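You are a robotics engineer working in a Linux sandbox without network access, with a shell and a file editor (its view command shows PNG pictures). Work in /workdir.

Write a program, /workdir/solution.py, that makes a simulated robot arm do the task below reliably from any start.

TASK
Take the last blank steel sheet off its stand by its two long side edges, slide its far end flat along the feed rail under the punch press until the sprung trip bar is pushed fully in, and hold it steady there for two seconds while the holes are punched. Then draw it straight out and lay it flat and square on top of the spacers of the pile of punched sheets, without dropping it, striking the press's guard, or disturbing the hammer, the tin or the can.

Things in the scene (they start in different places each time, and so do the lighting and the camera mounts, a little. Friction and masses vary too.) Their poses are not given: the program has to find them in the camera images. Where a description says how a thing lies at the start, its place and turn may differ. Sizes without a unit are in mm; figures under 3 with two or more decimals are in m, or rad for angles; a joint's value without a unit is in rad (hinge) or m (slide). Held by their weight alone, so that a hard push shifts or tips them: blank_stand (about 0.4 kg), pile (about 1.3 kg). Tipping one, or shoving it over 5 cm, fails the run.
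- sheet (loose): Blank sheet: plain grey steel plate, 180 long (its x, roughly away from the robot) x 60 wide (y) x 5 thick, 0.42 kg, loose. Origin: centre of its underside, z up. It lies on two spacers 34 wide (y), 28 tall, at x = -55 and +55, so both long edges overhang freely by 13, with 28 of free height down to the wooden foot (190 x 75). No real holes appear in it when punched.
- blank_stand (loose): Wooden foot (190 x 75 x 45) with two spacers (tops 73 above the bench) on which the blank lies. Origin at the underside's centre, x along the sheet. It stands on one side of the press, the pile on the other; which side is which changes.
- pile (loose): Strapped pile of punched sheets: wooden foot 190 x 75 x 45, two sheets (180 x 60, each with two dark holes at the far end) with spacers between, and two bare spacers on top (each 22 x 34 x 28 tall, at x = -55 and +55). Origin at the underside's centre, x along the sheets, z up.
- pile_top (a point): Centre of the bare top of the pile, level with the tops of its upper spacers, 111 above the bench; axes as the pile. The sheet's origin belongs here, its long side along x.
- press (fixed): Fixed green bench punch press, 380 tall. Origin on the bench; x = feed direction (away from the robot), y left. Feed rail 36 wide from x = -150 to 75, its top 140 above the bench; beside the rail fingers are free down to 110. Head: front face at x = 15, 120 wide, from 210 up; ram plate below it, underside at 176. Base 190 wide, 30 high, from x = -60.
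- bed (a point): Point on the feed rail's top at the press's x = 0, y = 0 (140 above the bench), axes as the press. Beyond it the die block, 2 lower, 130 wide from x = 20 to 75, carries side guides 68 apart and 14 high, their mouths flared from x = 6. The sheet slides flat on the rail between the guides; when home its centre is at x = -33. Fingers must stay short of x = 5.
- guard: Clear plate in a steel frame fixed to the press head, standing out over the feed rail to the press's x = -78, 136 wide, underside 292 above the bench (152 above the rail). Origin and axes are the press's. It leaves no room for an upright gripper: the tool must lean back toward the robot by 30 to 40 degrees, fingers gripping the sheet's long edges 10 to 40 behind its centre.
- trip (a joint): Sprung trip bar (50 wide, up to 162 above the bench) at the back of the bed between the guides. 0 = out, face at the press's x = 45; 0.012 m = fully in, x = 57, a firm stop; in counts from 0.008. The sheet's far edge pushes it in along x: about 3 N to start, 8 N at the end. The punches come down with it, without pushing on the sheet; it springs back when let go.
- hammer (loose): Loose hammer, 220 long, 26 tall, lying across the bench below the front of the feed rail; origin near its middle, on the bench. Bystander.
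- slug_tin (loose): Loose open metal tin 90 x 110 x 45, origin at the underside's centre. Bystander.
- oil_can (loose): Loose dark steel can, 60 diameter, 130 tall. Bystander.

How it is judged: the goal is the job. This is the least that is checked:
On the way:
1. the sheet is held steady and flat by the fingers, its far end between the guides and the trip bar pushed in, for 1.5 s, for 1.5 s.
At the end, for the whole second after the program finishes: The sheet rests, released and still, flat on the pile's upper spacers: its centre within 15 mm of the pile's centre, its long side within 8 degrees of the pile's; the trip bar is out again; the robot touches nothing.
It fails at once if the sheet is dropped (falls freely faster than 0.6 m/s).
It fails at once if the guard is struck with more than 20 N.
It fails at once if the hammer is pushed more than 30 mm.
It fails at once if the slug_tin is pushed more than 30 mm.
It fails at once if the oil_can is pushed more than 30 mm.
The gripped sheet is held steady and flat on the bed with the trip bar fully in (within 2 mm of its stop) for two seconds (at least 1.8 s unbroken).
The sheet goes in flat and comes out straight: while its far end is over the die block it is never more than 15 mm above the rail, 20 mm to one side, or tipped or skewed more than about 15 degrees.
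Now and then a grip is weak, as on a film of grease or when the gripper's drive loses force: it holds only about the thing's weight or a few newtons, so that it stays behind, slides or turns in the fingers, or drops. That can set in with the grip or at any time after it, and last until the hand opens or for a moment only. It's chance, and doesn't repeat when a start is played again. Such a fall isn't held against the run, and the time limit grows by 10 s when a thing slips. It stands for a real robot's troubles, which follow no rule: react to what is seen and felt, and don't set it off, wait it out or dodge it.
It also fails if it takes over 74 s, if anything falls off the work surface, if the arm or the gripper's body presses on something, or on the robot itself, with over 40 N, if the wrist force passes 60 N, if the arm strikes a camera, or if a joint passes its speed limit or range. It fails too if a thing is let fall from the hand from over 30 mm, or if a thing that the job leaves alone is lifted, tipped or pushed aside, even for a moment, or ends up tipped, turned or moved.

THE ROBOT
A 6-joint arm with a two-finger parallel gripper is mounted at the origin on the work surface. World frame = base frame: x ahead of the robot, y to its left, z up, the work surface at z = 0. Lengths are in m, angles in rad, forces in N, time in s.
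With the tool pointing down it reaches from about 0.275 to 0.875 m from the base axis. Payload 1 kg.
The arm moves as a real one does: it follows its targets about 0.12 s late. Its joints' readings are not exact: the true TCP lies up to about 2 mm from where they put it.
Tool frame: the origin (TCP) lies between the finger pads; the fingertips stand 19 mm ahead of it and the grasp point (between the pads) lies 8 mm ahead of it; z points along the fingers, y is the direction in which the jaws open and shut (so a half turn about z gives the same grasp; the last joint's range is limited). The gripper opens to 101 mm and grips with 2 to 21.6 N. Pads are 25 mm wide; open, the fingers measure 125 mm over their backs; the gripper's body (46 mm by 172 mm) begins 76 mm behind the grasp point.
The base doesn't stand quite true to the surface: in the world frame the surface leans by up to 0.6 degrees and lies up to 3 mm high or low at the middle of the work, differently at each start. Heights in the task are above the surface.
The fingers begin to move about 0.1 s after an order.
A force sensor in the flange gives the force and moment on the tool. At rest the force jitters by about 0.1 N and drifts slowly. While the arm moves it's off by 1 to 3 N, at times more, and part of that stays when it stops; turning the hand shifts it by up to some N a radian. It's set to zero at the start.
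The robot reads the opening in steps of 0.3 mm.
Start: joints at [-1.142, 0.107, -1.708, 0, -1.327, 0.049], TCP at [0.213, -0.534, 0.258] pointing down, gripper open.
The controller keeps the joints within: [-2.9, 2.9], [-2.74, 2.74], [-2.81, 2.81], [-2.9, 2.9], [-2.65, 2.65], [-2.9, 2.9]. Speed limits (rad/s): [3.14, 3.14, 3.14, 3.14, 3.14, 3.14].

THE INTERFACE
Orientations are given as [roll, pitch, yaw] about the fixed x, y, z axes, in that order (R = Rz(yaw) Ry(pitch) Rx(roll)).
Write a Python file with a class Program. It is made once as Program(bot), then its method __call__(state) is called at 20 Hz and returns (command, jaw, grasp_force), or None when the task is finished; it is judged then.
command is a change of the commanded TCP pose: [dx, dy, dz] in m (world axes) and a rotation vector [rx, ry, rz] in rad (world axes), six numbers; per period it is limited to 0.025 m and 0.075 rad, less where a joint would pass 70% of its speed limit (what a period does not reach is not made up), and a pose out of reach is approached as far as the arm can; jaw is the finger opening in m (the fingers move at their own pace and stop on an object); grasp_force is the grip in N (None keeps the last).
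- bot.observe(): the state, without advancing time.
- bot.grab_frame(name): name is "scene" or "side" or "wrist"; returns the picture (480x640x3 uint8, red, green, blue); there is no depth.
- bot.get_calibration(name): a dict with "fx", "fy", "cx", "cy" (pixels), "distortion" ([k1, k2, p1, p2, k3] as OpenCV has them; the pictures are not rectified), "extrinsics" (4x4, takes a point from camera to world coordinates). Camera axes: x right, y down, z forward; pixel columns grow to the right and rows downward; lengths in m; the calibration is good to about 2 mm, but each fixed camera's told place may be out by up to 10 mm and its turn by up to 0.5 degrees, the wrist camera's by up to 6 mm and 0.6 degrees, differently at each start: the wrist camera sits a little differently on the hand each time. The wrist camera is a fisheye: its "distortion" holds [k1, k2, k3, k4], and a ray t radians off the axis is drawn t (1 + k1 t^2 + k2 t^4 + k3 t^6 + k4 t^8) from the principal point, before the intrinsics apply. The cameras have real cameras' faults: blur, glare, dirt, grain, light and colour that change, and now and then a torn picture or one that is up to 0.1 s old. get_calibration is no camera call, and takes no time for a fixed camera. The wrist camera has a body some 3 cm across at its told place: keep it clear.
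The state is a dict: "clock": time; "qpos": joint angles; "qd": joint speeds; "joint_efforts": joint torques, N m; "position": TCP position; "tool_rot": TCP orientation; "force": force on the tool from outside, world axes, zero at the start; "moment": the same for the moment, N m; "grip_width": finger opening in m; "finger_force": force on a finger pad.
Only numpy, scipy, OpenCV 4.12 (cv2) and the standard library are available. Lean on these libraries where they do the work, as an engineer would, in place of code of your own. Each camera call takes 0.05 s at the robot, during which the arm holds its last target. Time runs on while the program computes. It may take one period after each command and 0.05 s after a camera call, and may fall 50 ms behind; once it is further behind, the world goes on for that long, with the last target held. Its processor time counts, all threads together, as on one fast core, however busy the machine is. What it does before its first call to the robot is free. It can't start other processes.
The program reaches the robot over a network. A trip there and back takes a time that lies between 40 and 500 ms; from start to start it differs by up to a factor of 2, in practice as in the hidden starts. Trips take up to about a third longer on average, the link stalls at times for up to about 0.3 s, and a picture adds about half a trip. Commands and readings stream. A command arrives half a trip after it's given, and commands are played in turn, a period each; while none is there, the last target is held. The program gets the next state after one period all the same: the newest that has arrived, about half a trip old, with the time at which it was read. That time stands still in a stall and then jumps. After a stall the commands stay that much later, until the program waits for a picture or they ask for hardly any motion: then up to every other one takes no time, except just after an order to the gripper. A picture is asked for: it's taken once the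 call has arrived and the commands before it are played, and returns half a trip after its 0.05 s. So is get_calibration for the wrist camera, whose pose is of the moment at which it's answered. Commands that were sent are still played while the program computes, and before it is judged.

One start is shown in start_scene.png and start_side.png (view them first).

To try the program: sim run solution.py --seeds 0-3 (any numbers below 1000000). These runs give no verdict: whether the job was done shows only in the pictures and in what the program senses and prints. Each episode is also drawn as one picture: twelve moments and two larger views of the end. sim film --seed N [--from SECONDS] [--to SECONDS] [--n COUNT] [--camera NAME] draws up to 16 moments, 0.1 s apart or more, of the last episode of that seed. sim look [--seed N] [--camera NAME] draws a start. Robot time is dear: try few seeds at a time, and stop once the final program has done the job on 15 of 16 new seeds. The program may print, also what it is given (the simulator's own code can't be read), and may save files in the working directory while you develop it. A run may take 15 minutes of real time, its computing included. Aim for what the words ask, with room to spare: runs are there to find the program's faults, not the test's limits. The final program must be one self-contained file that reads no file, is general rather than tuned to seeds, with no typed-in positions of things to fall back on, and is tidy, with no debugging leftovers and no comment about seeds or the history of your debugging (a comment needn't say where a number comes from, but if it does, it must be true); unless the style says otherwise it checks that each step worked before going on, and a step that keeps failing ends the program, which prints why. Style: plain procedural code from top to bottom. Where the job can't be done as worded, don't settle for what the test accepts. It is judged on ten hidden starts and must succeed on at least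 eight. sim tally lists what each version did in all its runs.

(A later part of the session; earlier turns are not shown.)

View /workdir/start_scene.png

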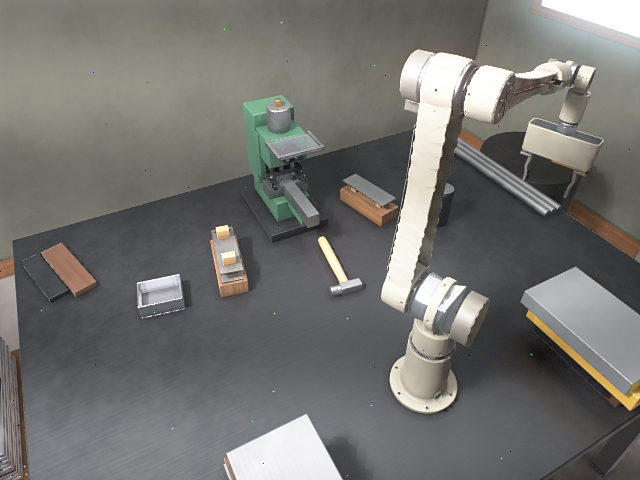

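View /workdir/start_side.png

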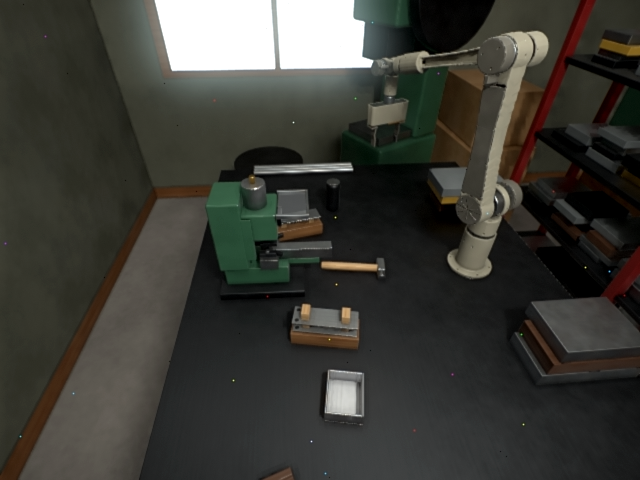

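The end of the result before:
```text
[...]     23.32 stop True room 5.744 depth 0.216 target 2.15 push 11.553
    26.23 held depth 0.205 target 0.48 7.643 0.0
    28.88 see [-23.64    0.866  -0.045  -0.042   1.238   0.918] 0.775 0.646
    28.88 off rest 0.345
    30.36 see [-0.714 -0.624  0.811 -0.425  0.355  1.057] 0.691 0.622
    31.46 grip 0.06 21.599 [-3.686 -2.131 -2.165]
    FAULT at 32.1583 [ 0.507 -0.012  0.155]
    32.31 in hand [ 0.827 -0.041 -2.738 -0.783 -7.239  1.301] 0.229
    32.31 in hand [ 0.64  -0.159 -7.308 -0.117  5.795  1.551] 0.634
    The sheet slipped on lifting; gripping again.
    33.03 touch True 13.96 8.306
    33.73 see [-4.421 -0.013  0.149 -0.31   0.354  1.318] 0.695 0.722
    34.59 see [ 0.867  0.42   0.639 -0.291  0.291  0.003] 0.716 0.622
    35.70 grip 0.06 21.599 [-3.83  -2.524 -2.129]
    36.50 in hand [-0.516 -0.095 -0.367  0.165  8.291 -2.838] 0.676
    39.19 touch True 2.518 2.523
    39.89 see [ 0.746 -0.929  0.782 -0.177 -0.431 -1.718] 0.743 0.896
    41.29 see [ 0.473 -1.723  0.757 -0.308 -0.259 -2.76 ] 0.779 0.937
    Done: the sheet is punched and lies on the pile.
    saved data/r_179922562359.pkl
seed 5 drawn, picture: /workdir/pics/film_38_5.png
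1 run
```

```bash
cd /workdir && wc -l src.py && cat src.py | sed -n 1,520p
```

```bash
cd /workdir && sed -n 520,1200p src.py; cat rec.py; sim tally | tail -30
```

```text
912 src.py
"""Feed a blank sheet into the punch press and lay it on the pile.

The things are found by fitting box models to the edges in the camera pictures.
The sheet is carried by its middle, where it balances. It is held behind its middle,
as the guard demands, only while the feed rail bears its weight.
The steps that move the arm are generators that yield one command per period.
"""
import itertools
from collections import deque, namedtuple
from types import SimpleNamespace

import cv2
import numpy as np
from scipy.ndimage import convolve1d
from scipy.optimize import least_squares
from scipy.spatial.transform import Rotation

# ---------------------------------------------------------------- constants (m, rad, N, s)
PERIOD = 0.05
ATTEMPTS = 4
UP = np.array([0.0, 0.0, 1.0])
MID_REACH, NEAR_REACH = 0.6, 0.35
FAST, SLOW, SLIDING, TURN_SPEED = 0.3, 0.1, 0.06, 0.8
WIDE, OPEN, POINTED, SHUT = 0.101, 0.085, 0.002, 0.0
GRIP_FORCE, GRASP_AHEAD, CAMERA_RADIUS = 21.6, 0.008, 0.015
SHEET_WIDTH, SHEET_THICKNESS = 0.060, 0.005
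STAND_HEIGHT, PILE_HEIGHT, RAIL_HEIGHT = 0.073, 0.111, 0.140
CLEARANCE = 0.03                    # of the carried sheet above its supports
LOW = 0.05                          # a sheet below this height has fallen
GUARD_X, HOME_X = -0.078, -0.033    # along the press: the guard's front, the sheet's centre when home
REST_X = -0.115                     # the sheet's centre when it is laid on the rail
TRIP_TRAVEL, TRIP_FORCE, TRIP_RATE = 0.012, 8.0, 450.0
HOLD_TIME = 2.5
# The wrist camera rides at the guard's height: only a grip well back and well leant keeps it in front.
FEED_BEHIND = 0.039
SURVEY_LEAN, CARRY_LEAN, FEED_LEAN = np.radians([35, 27, 39.5])

# How far a fitted pose (x, y, z and the turns about them) is expected to lie from its first guess.
ON_BENCH = np.array([0.01, 0.01, 0.003, 0.008, 0.008, 0.1])
ON_SUPPORT = np.array([0.005, 0.005, 0.002, 0.008, 0.006, 0.05])
IN_HAND = np.array([0.005, 0.002, 0.005, 0.01, 0.05, 0.02])
FALLEN = np.array([0.01, 0.01, 0.012, 0.1, 0.15, 0.1])
ON_HAND = np.array([0.004, 0.004, 0.004, 0.006, 0.006, 0.006])
SEEN = 0.3                          # share of a model's edges that must be found in the picture

# ---------------------------------------------------------------- models (mm)
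# A model is a list of boxes (x0, x1, y0, y1, z0, z1, material); "hidden" ones only cover what is behind them.
SHEET = [(-90, 90, -30, 30, 0, 5, "steel")]
FOOT = [(-95, 95, -37.5, 37.5, 0, 45, "wood")]
STAND = FOOT + [(-90, 90, -30, 30, 73, 78, "steel")]
BARE_STAND = FOOT + [(-66, -44, -17, 17, 45, 73, "wood"), (44, 66, -17, 17, 45, 73, "wood")]
PILE = FOOT + [(-90, 90, -30, 30, 45, 50, "steel"), (-90, 90, -30, 30, 78, 83, "steel"),
               (-66, -44, -17, 17, 83, 111, "wood"), (44, 66, -17, 17, 83, 111, "wood")]
PRESS = [(-150, 75, -18, 18, 100, 140, "steel"),        # feed rail
         (20, 75, -65, 65, 100, 138, "steel"),          # die block
         (45, 55, -25, 25, 140, 162, "steel"),          # trip bar
         (28, 75, 34, 52, 138, 152, "steel"),           # side guides and their mouths
         (28, 75, -52, -34, 138, 152, "steel"),
         (6, 27, 35, 55, 138, 152, "hidden"),
         (6, 27, -55, -35, 138, 152, "hidden"),
         (23, 75, -45, 45, 176, 186, "steel"),          # ram plate
         (-59.3, 209, -94.3, 94.3, 0, 29.5, "steel"),   # base
         (-9.3, 190, -54.3, 54.3, 30, 100, "green"),    # pedestal
         (115, 200, -65, 65, 100, 340, "green"),        # column
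         (15, 115, -60, 60, 210, 300, "green"),         # head
         (-78, 15, -68, 68, 292, 300, "hidden")]        # guard

# The hand's outline as the wrist camera sees it, in the tool frame; a finger's y counts from its pad.
FINGER_OUTLINES = [np.array([(12.5, 1.9, 17.3), (12.0, 7.5, 18.5), (12.1, 7.5, -8.5), (12.0, 13.1, -28.6), (11.7, 10.6, -55.3)]),
                   np.array([(-12.3, 2.8, -8.0), (-12.7, 3.0, -14.8), (-12.6, 6.8, -30.1), (-12.4, 4.7, -46.1)])]
PAD_CORNERS = np.array(list(itertools.product((-12.5, 12.5), (0,), (-8, 19))))
CARRIAGE_CORNERS = np.array(list(itertools.product((-13, 15), (4, 45), (-52, -78))))
BODY_EDGE = np.array([(23.3, -75, -77.7), (23.3, 50, -77.7)])

View = namedtuple("View", "image calibration fisheye frame clear")
Fit = namedtuple("Fit", "pose share score", defaults=[0.0])


class Failure(Exception):
    """A step that cannot be made to work."""


# ---------------------------------------------------------------- poses (4x4 matrices)
def twist(v):
    """The transform with translation v[:3] and rotation vector v[3:]."""
    T = np.eye(4)
    T[:3, :3] = Rotation.from_rotvec(v[3:]).as_matrix()
    T[:3, 3] = v[:3]
    return T


def pose(x=0.0, y=0.0, z=0.0, yaw=0.0):
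    return twist([x, y, z, 0, 0, yaw])


def apply(T, points):
    return points @ T[:3, :3].T + T[:3, 3]


def raised(T, height):
    return pose(z=height) @ T


def difference(A, B):
    """The command that takes pose A to pose B."""
    return np.r_[B[:3, 3] - A[:3, 3], Rotation.from_matrix(B[:3, :3] @ A[:3, :3].T).as_rotvec()]


def shifted(T, command):
    """The pose to which a command takes T."""
    moved = twist(np.r_[0, 0, 0, command[3:]]) @ T
    moved[:3, 3] = T[:3, 3] + command[:3]
    return moved


def gap(A, B):
    """Distance and angle between two poses."""
    return np.linalg.norm(difference(A, B).reshape(2, 3), axis=1)


def place_in(frame, T):
    """Position and heading (x, y, z, yaw) of a pose within a frame."""
    local = np.linalg.inv(frame) @ T
    return np.r_[local[:3, 3], np.arctan2(local[1, 0], local[0, 0])]


def level(press, T):
    """The pose laid parallel to the bench, on which the press stands."""
    return press @ pose(*place_in(press, T))


def hand_pose(state):
    T = pose(*state["position"])
    T[:3, :3] = Rotation.from_euler("xyz", state["tool_rot"]).as_matrix()
    return T


def grip_pose(sheet, behind, lean):
    """The TCP pose that holds the sheet's edges some way behind its centre, leaning back."""
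    turn = twist([0, 0, 0, 0, -lean, 0]) @ twist([0, 0, 0, np.pi, 0, 0])
    return sheet @ pose(-behind, 0, SHEET_THICKNESS / 2) @ turn @ pose(z=-GRASP_AHEAD)


# ---------------------------------------------------------------- box models
def bounds(model):
    """The boxes' low and high corners, in m."""
    limits = np.array([box[:6] for box in model], float) / 1000
    return limits[:, 0::2], limits[:, 1::2]


def hand_model(opening):
    """The room that the hand takes up, in the tool frame: fingers, their carriages, body, camera."""
    half = 500 * opening
    return [(-13, 13, half, half + 13, -52, 10, "steel"), (-13, 13, -half - 13, -half, -52, 10, "steel"),
            (-13, 15, -half - 45, half + 45, -70, -52, "steel"), (-23, 23, -86, 86, -150, -68, "steel"),
            (63, 93, -31, 0, -144, -113, "steel")]


def box_edges(model, step):
    """Points along the boxes' edges, and the edges' directions."""
    points, directions = [], []
    for box, low, high in zip(model, *bounds(model)):
        if box[6] == "hidden":
            continue
        for axis, length in enumerate(high - low):
            count = max(int(length / step), 4 if length > 0.02 else 0)
            others = [i for i in range(3) if i != axis]
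            for corner in itertools.product(*[(low[i], high[i]) for i in others]):
                line = np.empty((count, 3))
                line[:, others] = corner
                line[:, axis] = np.linspace(low[axis], high[axis], 2 * count + 1)[1::2]
                points.append(line)
                directions.append(np.tile(np.eye(3)[axis], (count, 1)))
    return np.vstack(points), np.vstack(directions)


def box_faces(model, step):
    """Points on the boxes' faces, and their materials."""
    points, materials = [], []
    for box, low, high in zip(model, *bounds(model)):
        if box[6] == "hidden":
            continue
        inner = [np.linspace(a, b, 2 * max(1, round((b - a) / step)) + 1)[1::2] for a, b in zip(low, high)]
        for axis in range(3):
            faces = list(itertools.product(*inner[:axis], (low[axis], high[axis]), *inner[axis + 1:]))
            points += faces
            materials += [box[6]] * len(faces)
    return np.array(points), np.array(materials)


def in_sight(model, points, eye):
    """Which points no box of the model hides from the eye."""
    low, high = bounds(model)
    ray = (eye - points)[:, None]
    ray = np.where(np.abs(ray) < 1e-9, 1e-9, ray)
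    a, b = (low + 2e-4 - points[:, None]) / ray, (high - 2e-4 - points[:, None]) / ray
    enter, leave = np.minimum(a, b).max(2), np.maximum(a, b).min(2)
    return ~((enter < leave) & (leave > 0) & (enter < 1)).any(1)


def blocked(scene, model, T, heights):
    """Whether a model at T, raised by any of the heights, would touch the press, the stand or the pile."""
    points = np.vstack([apply(raised(T, height), box_edges(model, 0.008)[0]) for height in heights])
    for obstacle, frame in ((PRESS, scene.press), (BARE_STAND, scene.stand), (PILE, scene.pile)):
        low, high = bounds(obstacle)
        local = apply(np.linalg.inv(frame), points)[:, None]
        if ((local > low - 0.004) & (local < high + 0.004)).all(2).any():
            return True
    return False


# ---------------------------------------------------------------- pictures
def prepare(picture):
    """Logarithmic brightness, redness and greenness, each relative to the picture's median."""
    rgb = np.log(cv2.GaussianBlur(picture.astype(np.float32), (0, 0), 0.8) + 20)
    image = cv2.transform(rgb, np.array([[0.33, 0.34, 0.33], [1, 0, -1], [-0.7, 1.4, -0.7]]))
    return image - np.median(image[::8, ::8], (0, 1))


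def project(view, points):
    """Pixels of points given in the camera's frame."""
    c = view.calibration
    rays = points[..., :2] / np.maximum(points[..., 2:], 0.01)
    if view.fisheye:
        distortion = np.asarray(c["distortion"], float)
        rays = cv2.fisheye.distortPoints(rays.reshape(-1, 1, 2), np.eye(3), distortion).reshape(rays.shape)
    return rays * (c["fx"], c["fy"]) + (c["cx"], c["cy"])


def sample(image, pixels):
    """Image values at an (n, m, 2) array of pixels."""
    return cv2.remap(image, pixels.astype(np.float32), None, cv2.INTER_LINEAR, borderMode=cv2.BORDER_REPLICATE)


def in_clear(view, pixels):
    """Which pixels lie in the picture and are not covered by the hand."""
    grid = pixels.astype(np.float32).reshape(-1, pixels.shape[-2], 2)
    return cv2.remap(view.clear, grid, None, cv2.INTER_NEAREST).reshape(pixels.shape[:-1]) > 0


def whole_picture():
    clear = np.zeros((480, 640), np.uint8)
    clear[4:-4, 4:-4] = 1
    return clear


def without_hand(view, mount, opening):
    """The view with the fingers and the gripper's body masked out."""
    to_camera, clear = np.linalg.inv(mount), whole_picture()
    for part, side in itertools.product((np.vstack([*FINGER_OUTLINES, PAD_CORNERS]), CARRIAGE_CORNERS), (-1, 1)):
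        corners = project(view, apply(to_camera, (part / 1000 + (0, opening / 2, 0)) * (1, side, 1)))
        cv2.fillPoly(clear, [cv2.convexHull(corners.astype(np.int32))], 0)
    body = project(view, apply(to_camera, np.linspace(*BODY_EDGE / 1000, 12)))
    cv2.fillPoly(clear, [np.vstack([body, (640, 480), (0, 480)]).astype(np.int32)], 0)
    return view._replace(clear=cv2.erode(clear, np.ones((7, 7), np.uint8)))


def fixed_view(arm, name):
    c = arm.bot.get_calibration(name)
    matrix = np.array([[c["fx"], 0, c["cx"]], [0, c["fy"], c["cy"]], [0, 0, 1]])
    picture = cv2.undistort(cv2.medianBlur(arm.bot.grab_frame(name), 3), matrix, np.asarray(c["distortion"], float))
    return View(prepare(picture), c, False, np.asarray(c["extrinsics"]), whole_picture())


def wrist_view(arm):
    picture = arm.bot.grab_frame("wrist")
    arm.state = arm.bot.observe()
    view = View(prepare(picture), arm.calibration, True, hand_pose(arm.state) @ arm.mount, None)
    return without_hand(view, arm.mount, arm.state["grip_width"])


# ---------------------------------------------------------------- fitting models to pictures
def match_scores(model, view, centre, grid, blur):
    """How well the model's outline and colours fit the view at each (x, y, yaw) of a grid about centre."""
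    to_camera = np.linalg.inv(view.frame) @ centre
    eye = np.linalg.inv(to_camera)[:3, 3]
    step = np.ptp(np.vstack(bounds(model)), axis=0).max() / 8
    edges, directions = box_edges(model, step)
    seen = in_sight(model, edges, eye)
    across = np.cross(directions, eye - edges)[seen]
    across *= blur / np.linalg.norm(across, axis=1, keepdims=True)
    faces, materials = box_faces(model, 1.3 * step)
    facing = in_sight(model, faces, eye)
    points = np.vstack([edges[seen] + across, edges[seen] - across, faces[facing]])
    lengthwise, materials, n = directions[seen, 0] > 0, materials[facing], len(across)
    image = cv2.GaussianBlur(view.image, (0, 0), 0.4 * blur * view.calibration["fx"] / np.linalg.norm(eye))
    scores = np.zeros(len(grid))
    for yaw in np.unique(grid[:, 2]):
        rows = grid[:, 2] == yaw
        shifts = grid[rows, :2] @ to_camera[:3, :2].T
        pixels = project(view, (apply(to_camera @ pose(yaw=yaw), points) + shifts[:, None]).astype(np.float32))
        values, clear = sample(image, pixels), in_clear(view, pixels)
        contrast = np.linalg.norm(values[:, :n] - values[:, n:2 * n], axis=2)
        outline = np.where(clear[:, :n] & clear[:, n:2 * n], contrast / (contrast + 0.2), 0.35)
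        wood = np.clip((values[:, 2 * n:, 1] - 0.12) / 0.2, 0, 1)
        green = np.clip((values[:, 2 * n:, 2] - 0.1) / 0.15, 0, 1)
        likeness = {"wood": wood, "green": green, "steel": 1 - np.maximum(wood, green)}
        colours = [np.where(clear[:, 2 * n:], likeness[kind], 0.7 if kind == "steel" else 0.3)[:, materials == kind].mean(1)
                   for kind in np.unique(materials)]
        scores[rows] = (outline[:, lengthwise].mean(1) + outline[:, ~lengthwise].mean(1)) / 4 + np.mean(colours, 0) / 2
    return scores


def pose_grid(half_x, half_y, half_yaw, step):
    def axis(half, spacing):
        return spacing * np.arange(-round(half / spacing), round(half / spacing) + 1)
    return np.array(list(itertools.product(axis(half_x, step), axis(half_y, step), axis(half_yaw, step / 0.1))))


def search(model, views, centre, half_x, half_y, half_yaw, step, count=3):
    """Coarse-to-fine search for a model lying level within a region: likely (pose, score), best first."""
    def best_poses(T, grid, spacing, count):
        scores = np.mean([match_scores(model, view, T, grid, 0.7 * spacing) for view in views], 0)
        found = []
        for _ in range(count):
            x, y, yaw = best = grid[np.argmax(scores)]
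            found.append((T @ pose(x, y, 0, yaw), scores.max()))
            scores[np.linalg.norm((grid - best) * (1, 1, 0.1), axis=1) < 2.5 * spacing] = 0
        return found

    results = []
    for T, score in best_poses(centre, pose_grid(half_x, half_y, half_yaw, step), step, count):
        spacing = step
        while spacing > 0.004:
            spacing /= 2
            T, score = best_poses(T, pose_grid(3 * spacing, 3 * spacing, 20 * spacing, spacing), spacing, 1)[0]
        results.append((T, score))
    return sorted(results, key=lambda result: -result[1])


def find_edges(view, points, directions, reach):
    """For model edge points in the camera's frame: the picture's edge nearby, its normal, and a weight."""
    pixels = project(view, points)
    tangent = project(view, points + 1e-3 * directions) - pixels
    tangent /= np.linalg.norm(tangent, axis=1, keepdims=True) + 1e-9
    normal = tangent[:, ::-1] * (1, -1)
    steps = np.arange(-reach - 1.5, reach + 1.51, 0.5)
    line = pixels[:, None] + steps[:, None] * normal[:, None]
    profile = np.mean([sample(view.image, line + k * tangent[:, None]) for k in (-3, -1.5, 0, 1.5, 3)], 0)
    slope = np.linalg.norm(profile[:, 3:] - profile[:, :-3], axis=2)
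    offsets = (steps[3:] + steps[:-3]) / 2
    before, here, after = slope[:, :-2], slope[:, 1:-1], slope[:, 2:]
    peak = (here >= before) & (here > after)
    best = np.argmax(peak * np.sqrt(here) * np.exp(-0.5 * (offsets[1:-1] / (0.7 * reach)) ** 2), 1)
    i = np.arange(len(best))
    before, here, after = before[i, best], here[i, best], after[i, best]
    shift = offsets[best + 1] + 0.25 * (before - after) / np.minimum(before - 2 * here + after, -1e-9)
    weight = np.clip((here / (np.median(slope) + 1e-3) - 1.5) / 4, 0, 1) * peak[i, best] * in_clear(view, pixels)
    return pixels + np.clip(shift, -reach, reach)[:, None] * normal, normal, weight


def fit_edges(visible, start, spread, reaches):
    """Move a frame until edges fixed in it lie on the pictures' edges, looked for within shrinking reaches (pixels).

    visible(T) lists (view, points, directions) for the edges that show when the frame is at T.
    The fit's share counts lengthwise and cross edges alike, so that long sides cannot hide a wrong end.
    """
    change = np.zeros(6)
    for reach in reaches:
        T = start @ twist(change * spread)
        groups = list(visible(T))
        if not groups:
            return Fit(start, 0.0)
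        matches = []
        for view, points, directions in groups:
            to_camera = np.linalg.inv(view.frame)
            local = to_camera @ T
            matches.append((view, to_camera, points, *find_edges(view, apply(local, points), directions @ local[:3, :3].T, reach)))
        weight = np.concatenate([match[-1] for match in matches])

        def misses(x):
            moved = start @ twist(x * spread)
            return np.concatenate([((project(view, apply(to_camera @ moved, points)) - found) * normal).sum(1)
                                   for view, to_camera, points, found, normal, _ in matches])

        def residuals(x):
            miss = misses(x)
            return np.r_[0.7 * weight * miss / (1 + (4 * miss / reach) ** 2) ** 0.375, x]

        change = least_squares(residuals, change, method="lm", ftol=1e-3).x
    confirmed = (np.abs(misses(change)) < 1) & (weight > 0.1)
    lengthwise = np.abs(np.vstack([group[2] for group in groups])[:, 0]) > 0.5
    share = np.sqrt(np.prod([confirmed[kind].sum() / max(kind.sum(), 1) for kind in (lengthwise, ~lengthwise)]))
    plausible_height = abs(change[2]) < 3
    return Fit(start @ twist(change * spread), share * plausible_height)


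def refine(model, views, start, spread, reaches=(8, 5, 3, 2.5)):
    """The model's exact pose from a rough one."""
    points, directions = box_edges(model, 0.004)

    def visible(T):
        for view in views:
            to_camera = np.linalg.inv(view.frame) @ T
            seen = in_sight(model, points, np.linalg.inv(to_camera)[:3, 3])
            seen &= in_clear(view, project(view, apply(to_camera, points)))
            if seen.any():
                yield view, points[seen], directions[seen]

    return fit_edges(visible, start, spread, reaches)


def best_of(fits):
    return max(fits, key=lambda fit: fit.share + fit.score)


def locate(model, view, centre, region, spread):
    """Search a region (the arguments of search) and keep the pose that the edges confirm best."""
    return best_of(refine(model, [view], rough, spread)._replace(score=score)
                   for rough, score in search(model, [view], centre, *region))


# ---------------------------------------------------------------- moving
def felt(arm, count=2):
    """The force on the hand, averaged over the latest readings."""
    return np.mean(list(arm.forces)[-count:], 0)


def holding(arm):
    return abs(arm.state["grip_width"] - SHEET_WIDTH) < 0.004


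def step_to(arm, T):
    command = difference(arm.target, T)
    arm.target = T
    yield command


def wait(seconds):
    for _ in range(round(seconds / PERIOD)):
        yield np.zeros(6)


def settle(arm):
    """Wait until the arm has reached its target, or has come to rest short of it."""
    for periods in range(30):
        yield np.zeros(6)
        arrived = gap(hand_pose(arm.state), arm.target)[0] < 0.001
        if arm.fresh and arm.speeds[-1] < 0.015 and periods >= (3 if arrived else 12):
            return


def path(start, waypoints, speed):
    """One pose per period along the waypoints, with the corners rounded and a gentle start and stop."""
    corners = np.array([difference(start, T) for T in [start, *waypoints]])
    legs = np.linalg.norm(np.diff(corners, axis=0).reshape(-1, 2, 3), axis=2)
    times = np.r_[0, np.cumsum((legs / (speed, TURN_SPEED)).max(1) + 1e-6)]
    ramp = int(np.clip(10 * np.sqrt(times[-1]), 2, 8))
    clock = np.arange(-ramp / 2, times[-1] / PERIOD + ramp / 2 + 1) * PERIOD
    changes = np.array([np.interp(clock, times, column) for column in corners.T]).T
    window = np.hanning(ramp + 3)[1:-1]
    changes = convolve1d(changes, window / window.sum(), axis=0, mode="nearest")
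    return [shifted(start, change) for change in changes[1:-1]] + [waypoints[-1]]


def move(arm, *waypoints, speed=FAST):
    """Move through free space and come to rest; stop early if the sheet leaves the fingers."""
    for T in path(arm.target, waypoints, speed):
        yield from step_to(arm, T)
        if np.linalg.norm(felt(arm)) > 25:
            raise Failure("the hand has run into something")
        if arm.jaw == SHUT and not holding(arm):
            return
    yield from settle(arm)
    distance, angle = gap(hand_pose(arm.state), arm.target)
    if distance > 0.04:
        raise Failure("the arm does not reach its target")
    if arm.jaw != SHUT and (distance > 0.0015 or angle > 0.006):
        log("resync", distance * 1e3, np.degrees(angle))
        arm.target = hand_pose(arm.state)    # the controller drops motion that is too fast for a joint


def creep(arm, direction, distance, speed, stop=lambda: False):
    """Advance slowly, pausing while no fresh readings come. Returns whether stop() ended it."""
    while distance > 0:
        if stop():
            return True
        length = min(speed * PERIOD, distance) if arm.fresh else 0.0
        distance -= length
        yield from step_to(arm, pose(*direction * length) @ arm.target)
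    return False


def lower(arm, goal):
    """Lower the hand until it feels a support, or to a little below the goal."""
    free = felt(arm, 4)[2]

    def landed():
        near = arm.state["position"][2] - goal[2, 3] < 0.003
        return felt(arm)[2] - free > (2.5 if near else 6.0)

    touched = yield from creep(arm, -UP, arm.target[2, 3] - goal[2, 3] - 0.003, 0.04, landed)
    if not touched:
        touched = yield from creep(arm, -UP, 0.013, 0.01, landed)
    log("touch", touched, (arm.state["position"][2] - goal[2, 3]) * 1e3, felt(arm)[2] - free)
    yield from step_to(arm, raised(arm.target, arm.state["position"][2] - arm.target[2, 3]))


def slide(arm, empty, *waypoints):
    """Move the held sheet along the rail, at the height at which the rail bears most of its weight."""
    for T in path(arm.target, waypoints, SLIDING):
        load = felt(arm) - empty
        if np.linalg.norm(load) > 25:
            raise Failure("the sheet jams on the rail")
        height = arm.state["position"][2] + 0.0003 * (load[2] + 1.0)
        yield from step_to(arm, raised(T, np.clip(height - T[2, 3], -0.002, 0.002)))
    yield from settle(arm)


def set_jaw(arm, opening):
    """Open or close the fingers and wait until they stand."""
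    arm.jaw = opening
    before = arm.state["grip_width"]
    for periods in range(40):
        yield np.zeros(6)
        width = arm.state["grip_width"]
        standing = arm.fresh and abs(width - before) < 0.0005
        pressing = opening == SHUT and arm.state["finger_force"] > 1
        if abs(width - opening) < 0.002 or (standing and periods > (6 if pressing else 20)):
            return
```

```text
            return
        before = width


# ---------------------------------------------------------------- finding the things
def calibrate_mount(arm, views):
    """Correct the wrist camera's place on the hand by the open fingers' outline. Returns the views corrected."""
    lines = [BODY_EDGE / 1000]
    for side, outline in itertools.product((-1, 1), FINGER_OUTLINES):
        corners = (outline / 1000 + (0, arm.state["grip_width"] / 2, 0)) * (1, side, 1)
        lines += zip(corners[:-1], corners[1:])
    points, directions = [], []
    for a, b in lines:
        length = np.linalg.norm(b - a)
        along = np.linspace(0.1, 0.9, int(np.clip(length / 0.002, 3, 20)))[:, None]
        points.append(a + along * (b - a))
        directions.append(np.tile((b - a) / length, (len(along), 1)))

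    # The hand shows at the same pixels in every view, so the views are stacked as channels of one.
    # The fitted frame is the told camera frame as the true camera sees it.
    to_told = np.linalg.inv(arm.told_mount)
    stack = View(np.dstack([view.image for view in views]), arm.calibration, True, np.eye(4), whole_picture())
    edges = [(stack, apply(to_told, np.vstack(points)), np.vstack(directions) @ to_told[:3, :3].T)]
    rough = best_of(fit_edges(lambda T: edges, pose(*to_told[:3, :3] @ start), ON_HAND, (14, 7, 3))
                    for start in itertools.product((-0.004, 0, 0.004), repeat=3))
    fit = fit_edges(lambda T: edges, rough.pose, ON_HAND, (3, 2.5))
    if fit.share < SEEN:
        return None
    correction = np.linalg.inv(fit.pose)
    views = [view._replace(frame=view.frame @ np.linalg.inv(arm.mount) @ arm.told_mount @ correction) for view in views]
    arm.mount = arm.told_mount @ correction
    log("mount", (arm.mount - arm.told_mount)[:3, 3] * 1e3, fit.share)
    return [without_hand(view, arm.mount, WIDE) for view in views]


def fit_press(guess, view):
    """The press has many parallel cross edges, so every place along the rail gets its own try."""
    rough = search(PRESS, [view], guess, 0.012, 0.03, 0.12, 0.006)[0][0]
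    rough = refine(PRESS, [view], rough, ON_BENCH).pose
    best = best_of(refine(PRESS, [view], rough @ pose(place_in(rough, guess)[0] + x), ON_BENCH, (5, 3))
                   for x in np.linspace(-0.024, 0.024, 13))
    return refine(PRESS, [view], best.pose, ON_BENCH, (3, 2.5))


def fit_sides(press, right, left):
    """Fits of the stand, the sheet on it and the pile. Each side of the press is tried as both stand and pile."""
    stands, piles = [], []
    for sign, view in ((-1, right), (1, left)):
        inner, outer = press[1, 3] + sign * 0.16, sign * 0.42
        centre = pose(view.frame[0, 3] + 0.17, (inner + outer) / 2, press[2, 3])
        region = (0.13, abs(outer - inner) / 2, 0.4, 0.012, 5)
        stands.append(locate(STAND, view, centre, region, ON_BENCH))
        piles.append(locate(PILE, view, centre, region, ON_BENCH))
    evidence = [stands[i].score + piles[1 - i].score + piles[1 - i].share for i in (0, 1)]
    side = int(np.argmax(evidence))
    log("margin", abs(evidence[0] - evidence[1]))
    on_stand = level(press, stands[side].pose) @ pose(z=STAND_HEIGHT)
    sheet = locate(SHEET, (right, left)[side], on_stand, (0.012, 0.008, 0.08, 0.004), ON_SUPPORT)
    return stands[side], sheet, piles[1 - side]


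def survey(arm):
    """Find the press, the stand, the pile and the blank sheet."""
    for _ in range(ATTEMPTS):
        fixed = [fixed_view(arm, name) for name in ("scene", "side")]
        guess, score = search(PRESS, fixed, pose(MID_REACH), 0.2, 0.25, 0.45, 0.024)[0]
        log("coarse press", guess[:3, 3], score)
        if score > 0.45:
            break
    else:
        raise Failure("the press is not found")

    # The wrist camera looks to the right of the press, along its rail and to its left.
    abreast = pose(min(guess[0, 3], MID_REACH) - 0.19, guess[1, 3] / 2, 0.22)
    spots = [abreast @ pose(y=-0.26), guess @ pose(-0.18, 0, 0.21), abreast @ pose(y=0.26)]
    for order in ((0, 1, 2), (2, 1, 0), (0, 1, 2)):
        views = [None] * 3
        for i in order:
            yield from move(arm, grip_pose(spots[i], 0, SURVEY_LEAN))
            if arm.calibration is None:
                arm.calibration = arm.bot.get_calibration("wrist")
                arm.mount = arm.told_mount = np.linalg.inv(hand_pose(arm.bot.observe())) @ arm.calibration["extrinsics"]
            views[i] = wrist_view(arm)
        views = calibrate_mount(arm, views)
        if views:
            press = fit_press(guess, views[1])
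            stand, sheet, pile = fit_sides(press.pose, views[0], views[2])
            log("press", press.pose[:3, 3], press.share, "sheet", sheet.pose[:3, 3], sheet.share, "pile", pile.pose[:3, 3], pile.share)
            if min(press.share, sheet.share, pile.share) > SEEN:
                scene = SimpleNamespace(press=press.pose, stand=level(press.pose, stand.pose), pile=level(press.pose, pile.pose))
                return scene, level(press.pose, sheet.pose)
        print("The pictures are unclear; looking again.")
    raise Failure("the press, the blank sheet or the pile is not seen clearly")


def see_sheet(arm, scene, expected, half_x=0.012):
    """The sheet's pose where it lies near the expected place, or None."""
    for _ in range(2):
        fit = locate(SHEET, wrist_view(arm), expected, (half_x, 0.012, 0.12, 0.006), ON_SUPPORT)
        log("see", difference(expected, fit.pose) * 1e3, fit.score, fit.share)
        if fit.share > SEEN:
            flat = level(scene.press, fit.pose)
            return flat if gap(flat, fit.pose)[1] < 0.04 else fit.pose
    return None


def came_along(arm, lying, lifted):
    """Whether the sheet has risen with the hand, rather than staying behind or sliding."""
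    for _ in range(2):
        view = wrist_view(arm)
        fit = best_of(refine(SHEET, [view], start, IN_HAND) for start in (lifted, lying))
        distance, angle = gap(fit.pose, lifted)
        log("in hand", difference(lifted, fit.pose) * 1e3, fit.share)
        if holding(arm) and fit.share > SEEN and distance < 0.0035 and angle < 0.05:
            return True
    return False


def find_fallen(arm, scene, around, supports):
    """Look for the sheet around a place: on the bench, or at the height of one of the supports."""
    press = scene.press
    x, y, _, _ = place_in(press, around)
    upward = [raised(arm.target, 0.02)]
    for back in (0.03, 0.06):
        views = []
        for aside in (-0.03, 0.03):
            yield from move(arm, *upward, grip_pose(press @ pose(min(x, REST_X) - back, y + aside, 0.19), 0, CARRY_LEAN))
            views, upward = views + [wrist_view(arm)], []
        view = views[int((y > 0) == (abs(y) < 0.12))]    # the one less blocked by the rail, or by the stand or pile
        levels = [(0.0, FALLEN), (0.015, FALLEN)] + [(place_in(press, T)[2], ON_SUPPORT) for T in supports]
        rough = best_of(locate(SHEET, view, press @ pose(x, y, z), (0.07, 0.11, 0.7, 0.012), spread) for z, spread in levels)
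        fit = refine(SHEET, views, rough.pose, FALLEN)
        log("fallen", place_in(press, fit.pose) * 1e3, Rotation.from_matrix(fit.pose[:3, :3]).as_rotvec(degrees=True), rough.share, fit.share)
        if fit.share > SEEN:
            return fit.pose
    raise Failure("the sheet has fallen and is not found")


# ---------------------------------------------------------------- the job
def has_fallen(scene, sheet):
    return place_in(scene.press, sheet)[2] < LOW


def take_hold(arm, scene, sheet, behind, lean, approach=()):
    """Bring the open fingers beside the sheet, line them up on it and close them.

    Returns the sheet's pose and the force reading of the empty hand.
    """
    hover = 0.025 if has_fallen(scene, sheet) else 0.0
    yield from move(arm, *approach, raised(grip_pose(sheet, behind, lean), hover), speed=FAST if approach else SLOW)
    for _ in range(ATTEMPTS):
        seen = see_sheet(arm, scene, sheet)    # over the die block the sheet's far end may not show
        if seen is not None and gap(seen, sheet)[0] < (0.015 if hover else 0.007):
            sheet = seen
        yield from move(arm, raised(grip_pose(sheet, behind, lean), hover), speed=SLOW)
        empty = felt(arm, 4)
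        if hover:    # the fingertips meet the bench before the pads are level with the sheet
            yield from creep(arm, -UP, hover, 0.012, lambda: felt(arm)[2] - empty[2] > 2.5)
            yield from step_to(arm, raised(arm.target, arm.state["position"][2] - arm.target[2, 3]))
            log("on bench", (arm.target - grip_pose(sheet, behind, lean))[2, 3] * 1e3)
        yield from set_jaw(arm, SHUT)
        log("grip", arm.state["grip_width"], arm.state["finger_force"], arm.state["force"])
        if holding(arm):
            return sheet, empty
        yield from let_go(arm)
    raise Failure("the fingers do not close on the sheet's edges")


def let_go(arm):
    """Open the fingers. If they have shut on nothing they may be resting on the sheet, so they rise first."""
    if not holding(arm):
        yield from creep(arm, UP, 0.015, SLOW)
        yield from settle(arm)
    yield from set_jaw(arm, OPEN)
    yield from settle(arm)


def route(scene, start, end):
    """Waypoints of the sheet from above one place to above another, keeping in front of the press."""
    press = scene.press
    x0, y0, _, yaw = place_in(press, start)
    y1 = place_in(press, end)[1]
    first = press @ pose(x0, y0, RAIL_HEIGHT, yaw) if has_fallen(scene, start) else start
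    gates = [press @ pose(min(x0, REST_X), y, RAIL_HEIGHT)
             for y in np.sign(y1 - y0) * np.array([-0.15, 0.15]) if (y - y0) * (y - y1) < 0]
    return [raised(T, CLEARANCE) for T in (first, *gates, end)]


def carry_lean(scene, sheet):
    """Only upright fingertips get a firm hold of a sheet that lies on the bench."""
    return 0.0 if has_fallen(scene, sheet) else CARRY_LEAN


def lifting_heights(scene, sheet):
    return np.arange(0.012, 0.18 if has_fallen(scene, sheet) else 0.04, 0.02)


def can_lift(scene, sheet):
    heights = lifting_heights(scene, sheet)
    hand = grip_pose(sheet, 0, carry_lean(scene, sheet))
    return not blocked(scene, hand_model(OPEN), hand, heights) and not blocked(scene, SHEET, sheet, heights[1:])


def drag_clear(arm, scene, sheet):
    """Press the closed fingertips on the sheet's near end and pull it to where the hand can lift it."""
    hand = raised(grip_pose(sheet, 0.072, CARRY_LEAN), 0.018)
    pulls = [pose(*-distance * sheet[:3, 0]) for distance in np.arange(0.03, 0.2, 0.02)]
    pulls = [pull for pull in pulls if np.linalg.norm((pull @ hand)[:2, 3]) > NEAR_REACH and can_lift(scene, pull @ sheet)]
    if not pulls or blocked(scene, hand_model(POINTED), hand, lifting_heights(scene, sheet) - 0.012):
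        raise Failure("the sheet has fallen where the hand cannot get at it")
    print("Dragging the sheet clear.")
    arm.jaw = POINTED
    yield from move(arm, raised(hand, 0.15), raised(hand, 0.012))
    empty = felt(arm, 4)
    if not (yield from creep(arm, -UP, 0.035, 0.015, lambda: felt(arm)[2] - empty[2] > 6)):
        raise Failure("the fallen sheet is not felt")
    yield from slide(arm, empty + 10 * UP, pulls[:2][-1] @ arm.target)
    yield from move(arm, raised(arm.target, 0.1))
    arm.jaw = OPEN


def recover(arm, scene, supports):
    """Find the dropped sheet and see that it can be lifted. Returns its pose and the way to it."""
    around = hand_pose(arm.state)
    for _ in range(3):
        sheet = yield from find_fallen(arm, scene, around, supports)
        if can_lift(scene, sheet):
            return sheet, [raised(grip_pose(sheet, 0, carry_lean(scene, sheet)), lifting_heights(scene, sheet)[-1])]
        yield from drag_clear(arm, scene, sheet)
        around = pose(*0.075 * sheet[:3, 0]) @ hand_pose(arm.state)
    raise Failure("the fallen sheet cannot be dragged clear")


def carry(arm, scene, sheet, place, refuge, approach=()):
    """Take the sheet by its middle and lay it on a place. Returns where it lies.

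    A sheet picked off the bench goes to the refuge first, since an upright hand does not fit under the guard.
    """
    supports = sheet, place
    for _ in range(ATTEMPTS + 1):
        goal = refuge if has_fallen(scene, sheet) else place
        sheet, _ = yield from take_hold(arm, scene, sheet, 0, carry_lean(scene, sheet), approach)
        grip, approach = np.linalg.inv(sheet) @ hand_pose(arm.state), ()
        yield from move(arm, raised(arm.target, 0.009), speed=SLOW)
        if came_along(arm, sheet, hand_pose(arm.state) @ np.linalg.inv(grip)):
            yield from move(arm, *[T @ grip for T in route(scene, sheet, goal)])
            dropped = not holding(arm)
        else:
            print("The sheet slipped on lifting; gripping again.")
            goal, dropped = sheet, False
        if holding(arm):
            yield from lower(arm, goal @ grip)
        yield from let_go(arm)
        sheet = None if dropped else see_sheet(arm, scene, goal, 0.024)
        if sheet is None:
            print("The sheet has fallen; looking for it.")
            sheet, approach = yield from recover(arm, scene, supports)
        distance, angle = gap(sheet, place)
        if distance < 0.008 and angle < 0.06:
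            return sheet
    raise Failure("the sheet cannot be carried")


def push_and_hold(arm, press, home):
    """Push the trip bar against its stop and keep it there. Returns whether it was held long enough."""
    feed, free = press[:3, 0], felt(arm, 4)
    beyond_spring = deque(maxlen=8)

    def depth(T):
        return (T - home)[:3, 3] @ feed

    def felt_push(count=3):
        return (free - felt(arm, count)) @ feed

    def at_stop():
        """The force has begun to rise faster than the spring accounts for."""
        reached = depth(hand_pose(arm.state))
        if arm.fresh or not beyond_spring:
            beyond_spring.append(felt_push() - TRIP_RATE * reached)
        return reached > -0.004 and felt_push() > TRIP_FORCE and beyond_spring[-1] > np.median(beyond_spring) + 1.2

    # The arm is soft, so its target must go a little past home, but never so far that the camera meets the guard.
    room = GUARD_X - CAMERA_RADIUS - place_in(press, home @ arm.told_mount)[0]
    stopped = yield from creep(arm, feed, -depth(arm.target) - 0.001, 0.012, at_stop)
    if not stopped:
        stopped = yield from creep(arm, feed, room - 0.0015 - depth(arm.target), 0.003, at_stop)
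    stop = depth(hand_pose(arm.state))
    log("stop", stopped, "room", room * 1e3, "depth", stop * 1e3, "target", depth(arm.target) * 1e3, "push", felt_push())
    if not stopped:
        return False

    # Leaning hard on the stop makes the arm chatter: ease off until it stands quietly.
    yield from creep(arm, -feed, 0.0016, 0.01)
    yield from wait(0.2)
    started = steady_since = arm.state["clock"]
    while arm.state["clock"] - steady_since < HOLD_TIME:
        if max(arm.speeds) > 0.035:
            steady_since = arm.state["clock"]
            yield from creep(arm, -feed, 0.00007, 0.0014)
        else:
            yield np.zeros(6)
        slipped = felt_push(8) < TRIP_FORCE / 2 or abs(depth(hand_pose(arm.state)) - stop) > 0.0012
        if slipped or steady_since - started > 3.0:
            log("lost", depth(hand_pose(arm.state)) * 1e3, felt_push(8), max(arm.speeds))
            return False
    log("held", "depth", depth(hand_pose(arm.state)) * 1e3, "target", depth(arm.target) * 1e3, felt_push(8), steady_since - started)
    return True


def punch(arm, scene, sheet):
    """Feed the sheet along the rail, hold it home and draw it out again. Returns where it lies."""
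    before_trip = HOME_X - TRIP_TRAVEL - 0.004
    punched = False
    for _ in range(ATTEMPTS):
        sheet, empty = yield from take_hold(arm, scene, sheet, FEED_BEHIND, FEED_LEAN)

        # Seen from where the hand now is, the press is free of the errors in the arm's readings.
        x = 1000 * place_in(scene.press, sheet)[0]
        nearby = refine(PRESS + [(x - 92, x + 92, -34, 34, 140, 146, "hidden")], [wrist_view(arm)], scene.press, ON_SUPPORT)
        log("press again", difference(scene.press, nearby.pose) * 1e3, nearby.share)
        press = nearby.pose if nearby.share > SEEN and gap(scene.press, nearby.pose)[0] < 0.005 else scene.press
        x, _, z, _ = place_in(press, sheet)

        def hand_at(along):
            return grip_pose(press @ pose(along, 0, z), FEED_BEHIND, FEED_LEAN)

        held = False
        if not punched:
            yield from slide(arm, empty, hand_at(min(x + 0.01, before_trip)), hand_at(before_trip))
            held = yield from push_and_hold(arm, press, hand_at(HOME_X))
        # A sheet that has slid back in the fingers is not drawn all the way: it could tip off the rail's end.
        yield from slide(arm, empty, hand_at(REST_X if held or punched else before_trip - 0.02))
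        yield from let_go(arm)
        if not (held or punched):
            yield from move(arm, hand_at(REST_X), speed=SLOW)
        on_rail = press @ pose(REST_X + 0.024, 0, z)
        sheet = see_sheet(arm, scene, on_rail, 0.048)
        if sheet is None:    # from further back its near end shows against the bench
            yield from move(arm, raised(hand_at(REST_X - 0.025), 0.02), speed=SLOW)
            sheet = see_sheet(arm, scene, on_rail, 0.048)
        if sheet is None:
            raise Failure("the sheet is not seen on the rail")
        off_rest = place_in(press, sheet)[0] - REST_X
        log("off rest", off_rest * 1e3)
        punched = punched or (held and off_rest > -0.002)
        if punched and off_rest < 0.006:
            return sheet
        print("The sheet slipped on the rail; gripping again." if punched else "The trip bar was not held in; feeding again.")
    raise Failure("the sheet cannot be fed to the trip bar and drawn out")


def do_job(arm):
    scene, sheet = yield from survey(arm)
    press, pile_top = scene.press, scene.pile @ pose(z=PILE_HEIGHT)

    arm.jaw = OPEN
    y0, y1 = (place_in(press, T)[1] for T in (arm.target, sheet))
    approach = [grip_pose(press @ pose(-0.18, np.sign(y) * 0.15, 0.21), 0, SURVEY_LEAN) for y in (y0, y1) if y0 * y1 < 0]
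    approach.append(grip_pose(raised(sheet, 0.07), 0, CARRY_LEAN))
    sheet = yield from carry(arm, scene, sheet, press @ pose(REST_X, 0, RAIL_HEIGHT), sheet, approach)

    sheet = yield from punch(arm, scene, sheet)
    yield from carry(arm, scene, sheet, pile_top, pile_top)

    yield from move(arm, raised(arm.target @ pose(z=-0.03), 0.03), speed=SLOW)
    sheet = see_sheet(arm, scene, pile_top)
    if sheet is None or gap(sheet, pile_top)[0] > 0.012:
        raise Failure("the sheet is not seen lying on the pile")
    print("Done: the sheet is punched and lies on the pile.")


class Program:
    def __init__(self, bot):
        self.arm = SimpleNamespace(bot=bot, state=None, fresh=True, forces=deque(maxlen=8), speeds=deque(maxlen=3),
                                   target=None, jaw=WIDE, calibration=None, told_mount=None, mount=None)
        self.steps = do_job(self.arm)

    def __call__(self, state):
        arm = self.arm
        if arm.state is None:
            arm.target = hand_pose(state)
        arm.fresh = arm.state is None or state["clock"] > arm.state["clock"]
        arm.state = state
        if arm.fresh:
            arm.forces.append(state["force"])
            arm.speeds.append(np.abs(state["qd"]).max())
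        try:
            return next(self.steps), arm.jaw, GRIP_FORCE
        except StopIteration:
            return None
        except Failure as failure:
            print(f"Stopped: {failure}.")
            return None

import pickle as _pk, time as _tm
np.set_printoptions(precision=3, suppress=True, linewidth=200)
_REC = dict(views=[], log=[], msgs=[]); _NOW = [0]
def log(*a):
    a = [round(float(x), 3) if isinstance(x, (float, np.floating)) else x for x in a]
    print('%.2f' % _NOW[0], *a); _REC['msgs'].append((_NOW[0], a))
class _Bot:
    def __init__(s, b): s.b = b; s.k = {}
    def observe(s): return s.b.observe()
    def get_calibration(s, n): s.k[n] = s.b.get_calibration(n); return s.k[n]
    def grab_frame(s, n):
        im = s.b.grab_frame(n); _REC['views'].append(dict(cam=n, im=im, st=s.b.observe(), k=s.k[n], mount=s.arm.mount)); return im
_P = Program
class Program(_P):
    def __init__(s, bot):
        b = _Bot(bot); _P.__init__(s, b); b.arm = s.arm
    def __call__(s, st):
        _NOW[0] = st['clock']
        try: r = _P.__call__(s, st)
        except Exception:
            import traceback; print(traceback.format_exc()); r = None
        _REC['log'].append((st, s.arm.target.copy(), s.arm.jaw))
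        if r is None or (st['clock'] > 72 and not _REC.get('saved')):
            _REC['saved'] = 1
            n = 'data/r_%d.pkl' % int(_tm.time() * 100); _pk.dump(_REC, open(n, 'wb')); print('saved', n)
        if r is not None and 'fault' in globals(): r = fault(s, st, r)
        return r
versions 1-5: 12 runs
version 6, surv.py: 12 runs, on seeds 4-15; peak wrist force 1 N, highest fall 0 mm, largest shift of a thing to be left alone 0 mm
version 7, exp.py: 1 runs, on seeds 2; peak wrist force 6 N, highest fall 0 mm, largest shift of a thing to be left alone 10 mm
version 8, exp.py: 1 runs, on seeds 2; peak wrist force 9 N, highest fall 0 mm, largest shift of a thing to be left alone 0 mm
version 9, try.py: 4 runs, on seeds 2-5; peak wrist force 22 N, highest fall 0 mm, largest shift of a thing to be left alone 0 mm
version 10, fault.py: 1 runs, on seeds 3; peak wrist force 22 N, highest fall 0 mm, largest shift of a thing to be left alone 0 mm
version 11, fault.py: 1 runs, on seeds 3; peak wrist force 12 N, highest fall 103 mm, largest shift of a thing to be left alone 0 mm
version 12, fault.py: 1 runs, on seeds 3; peak wrist force 21 N, highest fall 103 mm, largest shift of a thing to be left alone 0 mm
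version 13, fault.py: 1 runs, on seeds 4; peak wrist force 20 N, highest fall 94 mm, largest shift of a thing to be left alone 0 mm
version 14, fault.py: 1 runs, on seeds 4; peak wrist force 20 N, highest fall 0 mm, largest shift of a thing to be left alone 0 mm
version 15, fault.py: 1 runs, on seeds 5; peak wrist force 22 N, highest fall 98 mm, largest shift of a thing to be left alone 1 mm
version 16, fault.py: 1 runs, on seeds 4; peak wrist force 23 N, highest fall 93 mm, largest shift of a thing to be left alone 0 mm
version 17, fault.py: 1 runs, on seeds 5; peak wrist force 22 N, highest fall 4 mm, largest shift of a thing to be left alone 0 mm
The program as it stands hasn't run.
```

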